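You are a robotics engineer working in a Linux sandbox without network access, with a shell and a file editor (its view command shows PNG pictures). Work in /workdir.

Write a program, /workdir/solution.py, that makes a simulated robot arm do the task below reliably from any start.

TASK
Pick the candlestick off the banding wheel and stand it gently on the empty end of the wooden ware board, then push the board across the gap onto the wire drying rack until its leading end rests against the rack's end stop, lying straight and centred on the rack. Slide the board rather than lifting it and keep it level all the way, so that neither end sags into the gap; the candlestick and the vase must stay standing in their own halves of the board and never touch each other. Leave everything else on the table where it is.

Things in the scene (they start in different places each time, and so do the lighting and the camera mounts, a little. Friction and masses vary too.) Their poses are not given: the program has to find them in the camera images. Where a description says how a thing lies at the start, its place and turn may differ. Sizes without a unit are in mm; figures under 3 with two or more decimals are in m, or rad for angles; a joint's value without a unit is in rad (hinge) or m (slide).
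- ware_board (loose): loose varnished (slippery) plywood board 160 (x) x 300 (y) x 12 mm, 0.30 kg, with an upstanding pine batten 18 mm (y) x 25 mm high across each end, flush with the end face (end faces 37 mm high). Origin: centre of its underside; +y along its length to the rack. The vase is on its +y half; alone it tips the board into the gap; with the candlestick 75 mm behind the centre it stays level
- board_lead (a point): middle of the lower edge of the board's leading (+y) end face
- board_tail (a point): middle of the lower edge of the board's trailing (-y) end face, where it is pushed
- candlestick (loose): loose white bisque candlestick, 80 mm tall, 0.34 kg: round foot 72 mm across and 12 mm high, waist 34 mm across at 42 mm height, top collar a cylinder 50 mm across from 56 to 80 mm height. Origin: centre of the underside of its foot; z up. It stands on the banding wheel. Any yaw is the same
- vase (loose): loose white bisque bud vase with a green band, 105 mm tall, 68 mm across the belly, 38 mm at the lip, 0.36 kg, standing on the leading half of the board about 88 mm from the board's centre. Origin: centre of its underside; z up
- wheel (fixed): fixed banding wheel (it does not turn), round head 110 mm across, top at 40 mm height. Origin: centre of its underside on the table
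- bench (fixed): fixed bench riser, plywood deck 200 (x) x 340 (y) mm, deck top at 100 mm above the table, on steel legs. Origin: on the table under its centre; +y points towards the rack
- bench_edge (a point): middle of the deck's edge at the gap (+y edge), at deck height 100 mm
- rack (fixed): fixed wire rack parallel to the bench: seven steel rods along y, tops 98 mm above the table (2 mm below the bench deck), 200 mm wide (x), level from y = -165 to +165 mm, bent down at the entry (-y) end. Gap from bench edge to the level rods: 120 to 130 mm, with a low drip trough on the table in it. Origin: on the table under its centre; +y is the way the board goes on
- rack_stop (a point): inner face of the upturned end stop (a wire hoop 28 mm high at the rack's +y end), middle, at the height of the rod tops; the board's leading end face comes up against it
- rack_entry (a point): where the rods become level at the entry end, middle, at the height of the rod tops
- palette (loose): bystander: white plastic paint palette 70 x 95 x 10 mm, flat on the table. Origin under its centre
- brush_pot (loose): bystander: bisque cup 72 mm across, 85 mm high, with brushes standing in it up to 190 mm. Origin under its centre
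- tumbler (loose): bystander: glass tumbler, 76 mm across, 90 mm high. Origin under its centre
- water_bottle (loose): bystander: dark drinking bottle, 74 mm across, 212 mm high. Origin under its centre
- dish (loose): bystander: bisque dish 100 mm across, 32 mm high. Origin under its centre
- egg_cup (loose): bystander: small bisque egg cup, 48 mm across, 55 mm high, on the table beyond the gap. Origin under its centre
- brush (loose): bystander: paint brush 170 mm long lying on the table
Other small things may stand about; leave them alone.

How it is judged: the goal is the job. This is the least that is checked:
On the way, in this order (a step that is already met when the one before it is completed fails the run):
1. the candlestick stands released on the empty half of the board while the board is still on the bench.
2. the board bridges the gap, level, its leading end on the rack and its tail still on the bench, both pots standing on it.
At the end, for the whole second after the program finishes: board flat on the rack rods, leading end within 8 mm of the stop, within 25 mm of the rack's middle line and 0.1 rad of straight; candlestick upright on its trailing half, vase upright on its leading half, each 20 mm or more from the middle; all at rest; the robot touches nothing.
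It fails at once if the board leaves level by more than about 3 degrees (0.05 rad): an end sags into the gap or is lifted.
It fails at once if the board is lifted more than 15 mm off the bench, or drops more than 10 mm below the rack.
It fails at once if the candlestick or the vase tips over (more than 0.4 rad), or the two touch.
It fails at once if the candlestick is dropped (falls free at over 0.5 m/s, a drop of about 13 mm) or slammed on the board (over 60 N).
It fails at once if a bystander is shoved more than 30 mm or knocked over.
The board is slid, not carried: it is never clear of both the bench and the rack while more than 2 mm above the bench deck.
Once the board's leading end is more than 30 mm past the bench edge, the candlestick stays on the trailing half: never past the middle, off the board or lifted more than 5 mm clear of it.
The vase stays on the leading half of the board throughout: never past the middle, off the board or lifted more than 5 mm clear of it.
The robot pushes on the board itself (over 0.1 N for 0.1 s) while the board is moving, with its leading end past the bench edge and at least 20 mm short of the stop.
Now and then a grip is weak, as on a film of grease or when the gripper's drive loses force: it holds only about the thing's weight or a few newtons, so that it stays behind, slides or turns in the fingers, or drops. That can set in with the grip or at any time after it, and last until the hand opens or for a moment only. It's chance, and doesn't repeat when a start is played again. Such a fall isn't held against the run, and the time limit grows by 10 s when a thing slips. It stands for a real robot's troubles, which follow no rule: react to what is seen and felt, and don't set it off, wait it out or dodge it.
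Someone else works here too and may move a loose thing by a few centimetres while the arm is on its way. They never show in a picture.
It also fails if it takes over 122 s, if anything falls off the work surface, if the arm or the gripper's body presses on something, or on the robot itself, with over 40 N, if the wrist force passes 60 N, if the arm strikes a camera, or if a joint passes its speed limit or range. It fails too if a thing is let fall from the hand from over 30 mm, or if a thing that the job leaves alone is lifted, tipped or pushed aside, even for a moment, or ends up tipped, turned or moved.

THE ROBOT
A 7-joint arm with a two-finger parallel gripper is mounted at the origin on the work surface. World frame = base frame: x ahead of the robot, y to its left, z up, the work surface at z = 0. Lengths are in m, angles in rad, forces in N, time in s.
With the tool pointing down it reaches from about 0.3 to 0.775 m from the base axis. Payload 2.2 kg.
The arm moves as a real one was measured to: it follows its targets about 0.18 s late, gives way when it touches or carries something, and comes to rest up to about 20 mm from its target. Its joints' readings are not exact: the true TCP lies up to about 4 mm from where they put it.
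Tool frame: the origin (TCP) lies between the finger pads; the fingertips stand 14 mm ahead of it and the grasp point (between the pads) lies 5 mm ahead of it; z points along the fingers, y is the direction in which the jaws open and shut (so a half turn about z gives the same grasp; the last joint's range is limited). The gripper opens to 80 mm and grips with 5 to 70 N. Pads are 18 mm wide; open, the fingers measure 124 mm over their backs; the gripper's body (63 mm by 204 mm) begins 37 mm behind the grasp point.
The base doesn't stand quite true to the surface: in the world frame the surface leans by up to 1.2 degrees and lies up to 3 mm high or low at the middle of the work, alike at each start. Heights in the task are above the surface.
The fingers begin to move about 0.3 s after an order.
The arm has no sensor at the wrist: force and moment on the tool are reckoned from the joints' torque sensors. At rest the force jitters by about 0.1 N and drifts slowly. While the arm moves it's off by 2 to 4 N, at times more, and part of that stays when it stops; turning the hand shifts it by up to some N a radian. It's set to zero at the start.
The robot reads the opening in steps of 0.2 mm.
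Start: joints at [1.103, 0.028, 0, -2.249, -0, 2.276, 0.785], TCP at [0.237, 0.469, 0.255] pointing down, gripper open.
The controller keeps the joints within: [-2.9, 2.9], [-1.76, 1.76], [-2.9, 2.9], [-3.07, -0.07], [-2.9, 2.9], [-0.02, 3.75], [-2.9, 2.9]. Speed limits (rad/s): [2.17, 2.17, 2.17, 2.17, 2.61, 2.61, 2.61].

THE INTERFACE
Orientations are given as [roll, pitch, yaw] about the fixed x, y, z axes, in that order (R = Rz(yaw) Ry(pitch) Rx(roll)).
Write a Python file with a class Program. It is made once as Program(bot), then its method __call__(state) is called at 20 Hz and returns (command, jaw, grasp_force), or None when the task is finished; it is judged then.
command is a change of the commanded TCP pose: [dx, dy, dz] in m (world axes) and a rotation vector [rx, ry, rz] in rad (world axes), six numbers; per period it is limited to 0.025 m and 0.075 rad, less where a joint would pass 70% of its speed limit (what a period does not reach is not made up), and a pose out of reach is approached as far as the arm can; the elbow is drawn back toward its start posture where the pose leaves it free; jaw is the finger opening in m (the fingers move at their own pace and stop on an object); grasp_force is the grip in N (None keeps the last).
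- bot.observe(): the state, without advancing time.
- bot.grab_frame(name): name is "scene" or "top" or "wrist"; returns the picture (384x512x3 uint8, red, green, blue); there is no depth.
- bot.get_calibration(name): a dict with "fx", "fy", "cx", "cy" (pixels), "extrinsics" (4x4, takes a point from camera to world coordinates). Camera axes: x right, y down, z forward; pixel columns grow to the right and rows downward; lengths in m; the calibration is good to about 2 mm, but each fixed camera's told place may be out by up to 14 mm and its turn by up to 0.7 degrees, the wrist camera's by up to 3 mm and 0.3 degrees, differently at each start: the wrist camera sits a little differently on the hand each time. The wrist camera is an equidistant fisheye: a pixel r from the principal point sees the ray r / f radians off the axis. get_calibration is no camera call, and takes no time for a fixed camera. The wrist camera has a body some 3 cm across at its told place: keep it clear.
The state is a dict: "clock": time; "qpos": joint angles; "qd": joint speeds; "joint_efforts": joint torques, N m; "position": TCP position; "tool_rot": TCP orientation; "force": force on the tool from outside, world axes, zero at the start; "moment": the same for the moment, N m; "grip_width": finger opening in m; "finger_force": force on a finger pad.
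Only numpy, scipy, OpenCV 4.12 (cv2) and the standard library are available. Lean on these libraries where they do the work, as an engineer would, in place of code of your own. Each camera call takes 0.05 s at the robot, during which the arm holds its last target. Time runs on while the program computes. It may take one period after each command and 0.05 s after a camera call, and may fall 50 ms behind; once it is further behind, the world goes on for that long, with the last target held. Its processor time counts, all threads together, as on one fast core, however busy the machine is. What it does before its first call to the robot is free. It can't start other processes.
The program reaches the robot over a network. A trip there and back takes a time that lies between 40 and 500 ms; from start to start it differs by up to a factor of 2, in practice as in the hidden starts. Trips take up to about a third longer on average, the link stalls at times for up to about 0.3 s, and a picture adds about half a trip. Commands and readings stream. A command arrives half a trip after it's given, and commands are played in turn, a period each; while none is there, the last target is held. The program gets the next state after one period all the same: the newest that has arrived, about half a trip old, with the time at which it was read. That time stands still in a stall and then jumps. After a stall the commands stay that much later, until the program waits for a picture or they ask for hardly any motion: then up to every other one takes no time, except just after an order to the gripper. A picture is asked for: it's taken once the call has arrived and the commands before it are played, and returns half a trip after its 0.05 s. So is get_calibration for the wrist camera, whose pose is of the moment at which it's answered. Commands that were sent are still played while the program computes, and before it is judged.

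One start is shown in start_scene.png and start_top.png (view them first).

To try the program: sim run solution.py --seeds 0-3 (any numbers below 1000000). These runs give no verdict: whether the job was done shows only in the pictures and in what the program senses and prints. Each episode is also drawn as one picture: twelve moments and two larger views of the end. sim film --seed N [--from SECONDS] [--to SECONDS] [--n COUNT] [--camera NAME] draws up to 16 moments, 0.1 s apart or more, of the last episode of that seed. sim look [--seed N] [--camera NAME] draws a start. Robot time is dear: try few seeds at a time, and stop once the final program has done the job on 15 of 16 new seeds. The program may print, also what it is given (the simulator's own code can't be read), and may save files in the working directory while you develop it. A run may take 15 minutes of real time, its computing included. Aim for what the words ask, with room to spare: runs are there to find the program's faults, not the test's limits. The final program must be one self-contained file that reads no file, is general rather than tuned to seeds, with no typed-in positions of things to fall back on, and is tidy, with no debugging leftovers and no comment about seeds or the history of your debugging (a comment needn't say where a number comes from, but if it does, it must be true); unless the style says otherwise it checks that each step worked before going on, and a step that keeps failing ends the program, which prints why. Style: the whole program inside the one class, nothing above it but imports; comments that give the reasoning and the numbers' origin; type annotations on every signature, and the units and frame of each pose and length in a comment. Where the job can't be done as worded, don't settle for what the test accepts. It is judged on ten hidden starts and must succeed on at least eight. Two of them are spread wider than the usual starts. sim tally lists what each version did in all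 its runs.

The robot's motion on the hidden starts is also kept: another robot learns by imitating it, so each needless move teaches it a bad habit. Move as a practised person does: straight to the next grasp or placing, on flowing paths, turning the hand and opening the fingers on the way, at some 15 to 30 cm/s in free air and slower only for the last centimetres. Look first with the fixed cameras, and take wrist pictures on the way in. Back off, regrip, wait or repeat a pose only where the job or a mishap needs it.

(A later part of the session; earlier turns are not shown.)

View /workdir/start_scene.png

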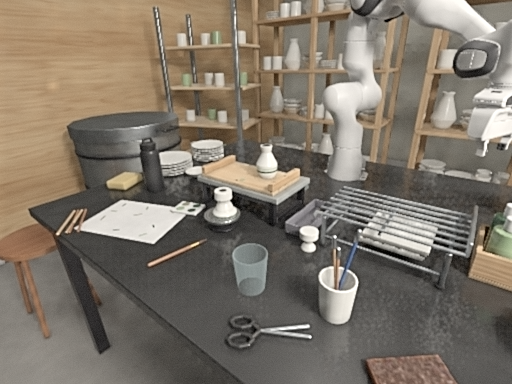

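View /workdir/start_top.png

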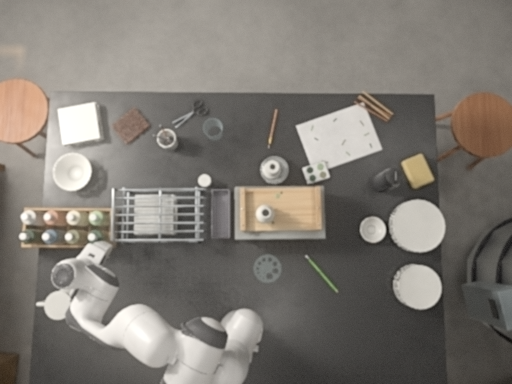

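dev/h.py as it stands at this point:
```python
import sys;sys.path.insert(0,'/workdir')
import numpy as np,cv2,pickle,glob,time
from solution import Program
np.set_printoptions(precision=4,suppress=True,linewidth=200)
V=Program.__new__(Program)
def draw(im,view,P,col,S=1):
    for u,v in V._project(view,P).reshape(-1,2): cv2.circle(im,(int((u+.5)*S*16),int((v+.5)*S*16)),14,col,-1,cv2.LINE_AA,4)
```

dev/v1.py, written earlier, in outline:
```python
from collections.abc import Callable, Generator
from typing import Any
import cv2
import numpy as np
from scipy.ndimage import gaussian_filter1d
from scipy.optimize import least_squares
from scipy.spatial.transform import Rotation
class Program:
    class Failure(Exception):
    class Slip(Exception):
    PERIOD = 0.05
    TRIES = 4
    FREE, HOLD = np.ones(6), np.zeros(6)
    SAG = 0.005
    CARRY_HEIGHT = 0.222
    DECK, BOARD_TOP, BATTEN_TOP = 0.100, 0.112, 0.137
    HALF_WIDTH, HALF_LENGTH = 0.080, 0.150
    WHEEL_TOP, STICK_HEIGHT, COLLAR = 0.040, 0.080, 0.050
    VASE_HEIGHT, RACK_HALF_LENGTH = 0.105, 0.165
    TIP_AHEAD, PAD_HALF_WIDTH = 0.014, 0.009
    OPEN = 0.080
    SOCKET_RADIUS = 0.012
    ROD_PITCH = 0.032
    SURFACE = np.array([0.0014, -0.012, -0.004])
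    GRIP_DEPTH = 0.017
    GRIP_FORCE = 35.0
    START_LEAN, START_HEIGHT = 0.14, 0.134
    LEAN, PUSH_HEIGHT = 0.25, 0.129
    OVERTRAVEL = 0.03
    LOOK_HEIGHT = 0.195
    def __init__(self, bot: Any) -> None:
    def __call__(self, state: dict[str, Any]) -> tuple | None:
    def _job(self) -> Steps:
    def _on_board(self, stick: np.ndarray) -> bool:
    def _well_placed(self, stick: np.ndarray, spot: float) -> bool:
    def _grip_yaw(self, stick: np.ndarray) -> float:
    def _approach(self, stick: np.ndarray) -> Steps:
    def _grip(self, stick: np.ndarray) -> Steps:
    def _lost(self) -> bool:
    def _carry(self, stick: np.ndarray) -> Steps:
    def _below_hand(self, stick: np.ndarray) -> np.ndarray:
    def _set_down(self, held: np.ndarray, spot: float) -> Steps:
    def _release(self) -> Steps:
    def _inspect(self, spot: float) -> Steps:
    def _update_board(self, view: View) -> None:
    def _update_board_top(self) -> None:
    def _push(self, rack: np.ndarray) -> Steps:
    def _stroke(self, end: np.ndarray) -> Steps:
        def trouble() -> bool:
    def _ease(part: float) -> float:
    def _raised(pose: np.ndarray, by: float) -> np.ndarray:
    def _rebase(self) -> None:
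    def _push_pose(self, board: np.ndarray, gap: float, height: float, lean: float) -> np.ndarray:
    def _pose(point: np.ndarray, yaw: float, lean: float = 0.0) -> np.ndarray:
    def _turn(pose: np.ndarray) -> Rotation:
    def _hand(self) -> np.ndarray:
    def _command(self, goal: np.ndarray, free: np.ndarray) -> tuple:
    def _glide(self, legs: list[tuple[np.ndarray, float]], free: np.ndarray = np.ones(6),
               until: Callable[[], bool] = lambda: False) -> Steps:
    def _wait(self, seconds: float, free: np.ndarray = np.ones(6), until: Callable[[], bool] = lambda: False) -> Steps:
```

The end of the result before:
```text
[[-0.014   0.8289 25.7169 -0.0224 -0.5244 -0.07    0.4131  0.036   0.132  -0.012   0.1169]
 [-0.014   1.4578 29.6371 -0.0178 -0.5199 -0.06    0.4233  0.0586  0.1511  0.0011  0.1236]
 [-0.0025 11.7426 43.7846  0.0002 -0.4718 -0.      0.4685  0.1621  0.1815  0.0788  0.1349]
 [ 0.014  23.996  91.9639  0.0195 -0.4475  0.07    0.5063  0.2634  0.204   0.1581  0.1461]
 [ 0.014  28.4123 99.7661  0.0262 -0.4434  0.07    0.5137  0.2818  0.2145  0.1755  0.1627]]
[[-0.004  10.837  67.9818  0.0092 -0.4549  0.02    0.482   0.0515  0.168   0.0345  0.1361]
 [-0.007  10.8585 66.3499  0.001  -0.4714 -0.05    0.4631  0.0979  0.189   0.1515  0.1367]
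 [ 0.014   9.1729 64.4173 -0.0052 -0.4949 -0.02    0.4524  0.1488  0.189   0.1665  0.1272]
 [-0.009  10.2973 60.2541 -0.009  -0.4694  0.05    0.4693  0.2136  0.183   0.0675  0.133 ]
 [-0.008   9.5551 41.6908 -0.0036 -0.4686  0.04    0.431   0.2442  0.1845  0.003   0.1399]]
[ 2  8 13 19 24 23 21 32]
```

```bash
cd /workdir; cat > dev/t10.py <<'E'
from h import *
import io,contextlib
sys.path.insert(0,'dev');import v1
O=v1.Program.__new__(v1.Program)
c=pickle.load(open(sorted(glob.glob('data/p0*'))[0],'rb'))['top_c']
A=[];B=[];C=[]
for s in range(180):
    im=cv2.imread(f'pics/top_{s}.png');v=V._view(im[...,::-1],c,False)
    with contextlib.redirect_stdout(io.StringIO()): b=V._search_board(v)
    r=O._find_rack(v,b);y=np.arange(-.26,.26,.001);rods=np.arange(-3,4)*.032
    sd=np.array([np.cos(r[2]),np.sin(r[2]),0]);fw=np.array([-sd[1],sd[0],0])
    A.append(np.median(V._ridge(v,V._world(r,rods[1:-1,None],y,.095),.014*sd),axis=0))
    B.append(np.median(V._ridge(v,V._world(r,rods[:-1,None]+.016,y,.09),.01*fw),axis=0))
    C.append(np.median(V._sample(v,'grey',V._world(r,rods[:-1,None]+.016,y,.123)),axis=0))
I=np.hstack([np.clip(np.array(A)*8,0,255),np.clip(np.array(B)*8,0,255),np.array(C)]).astype(np.uint8)
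I=cv2.cvtColor(cv2.resize(I,None,fx=1,fy=5,interpolation=0),8)
for k in range(3):
    for y0 in (-170,-140,0,125,168): I[::6,k*520+260+y0]=(0,0,255)
cv2.imwrite('pics/a.png',I)
E
python3 dev/t10.py
```

View /workdir/pics/a.png

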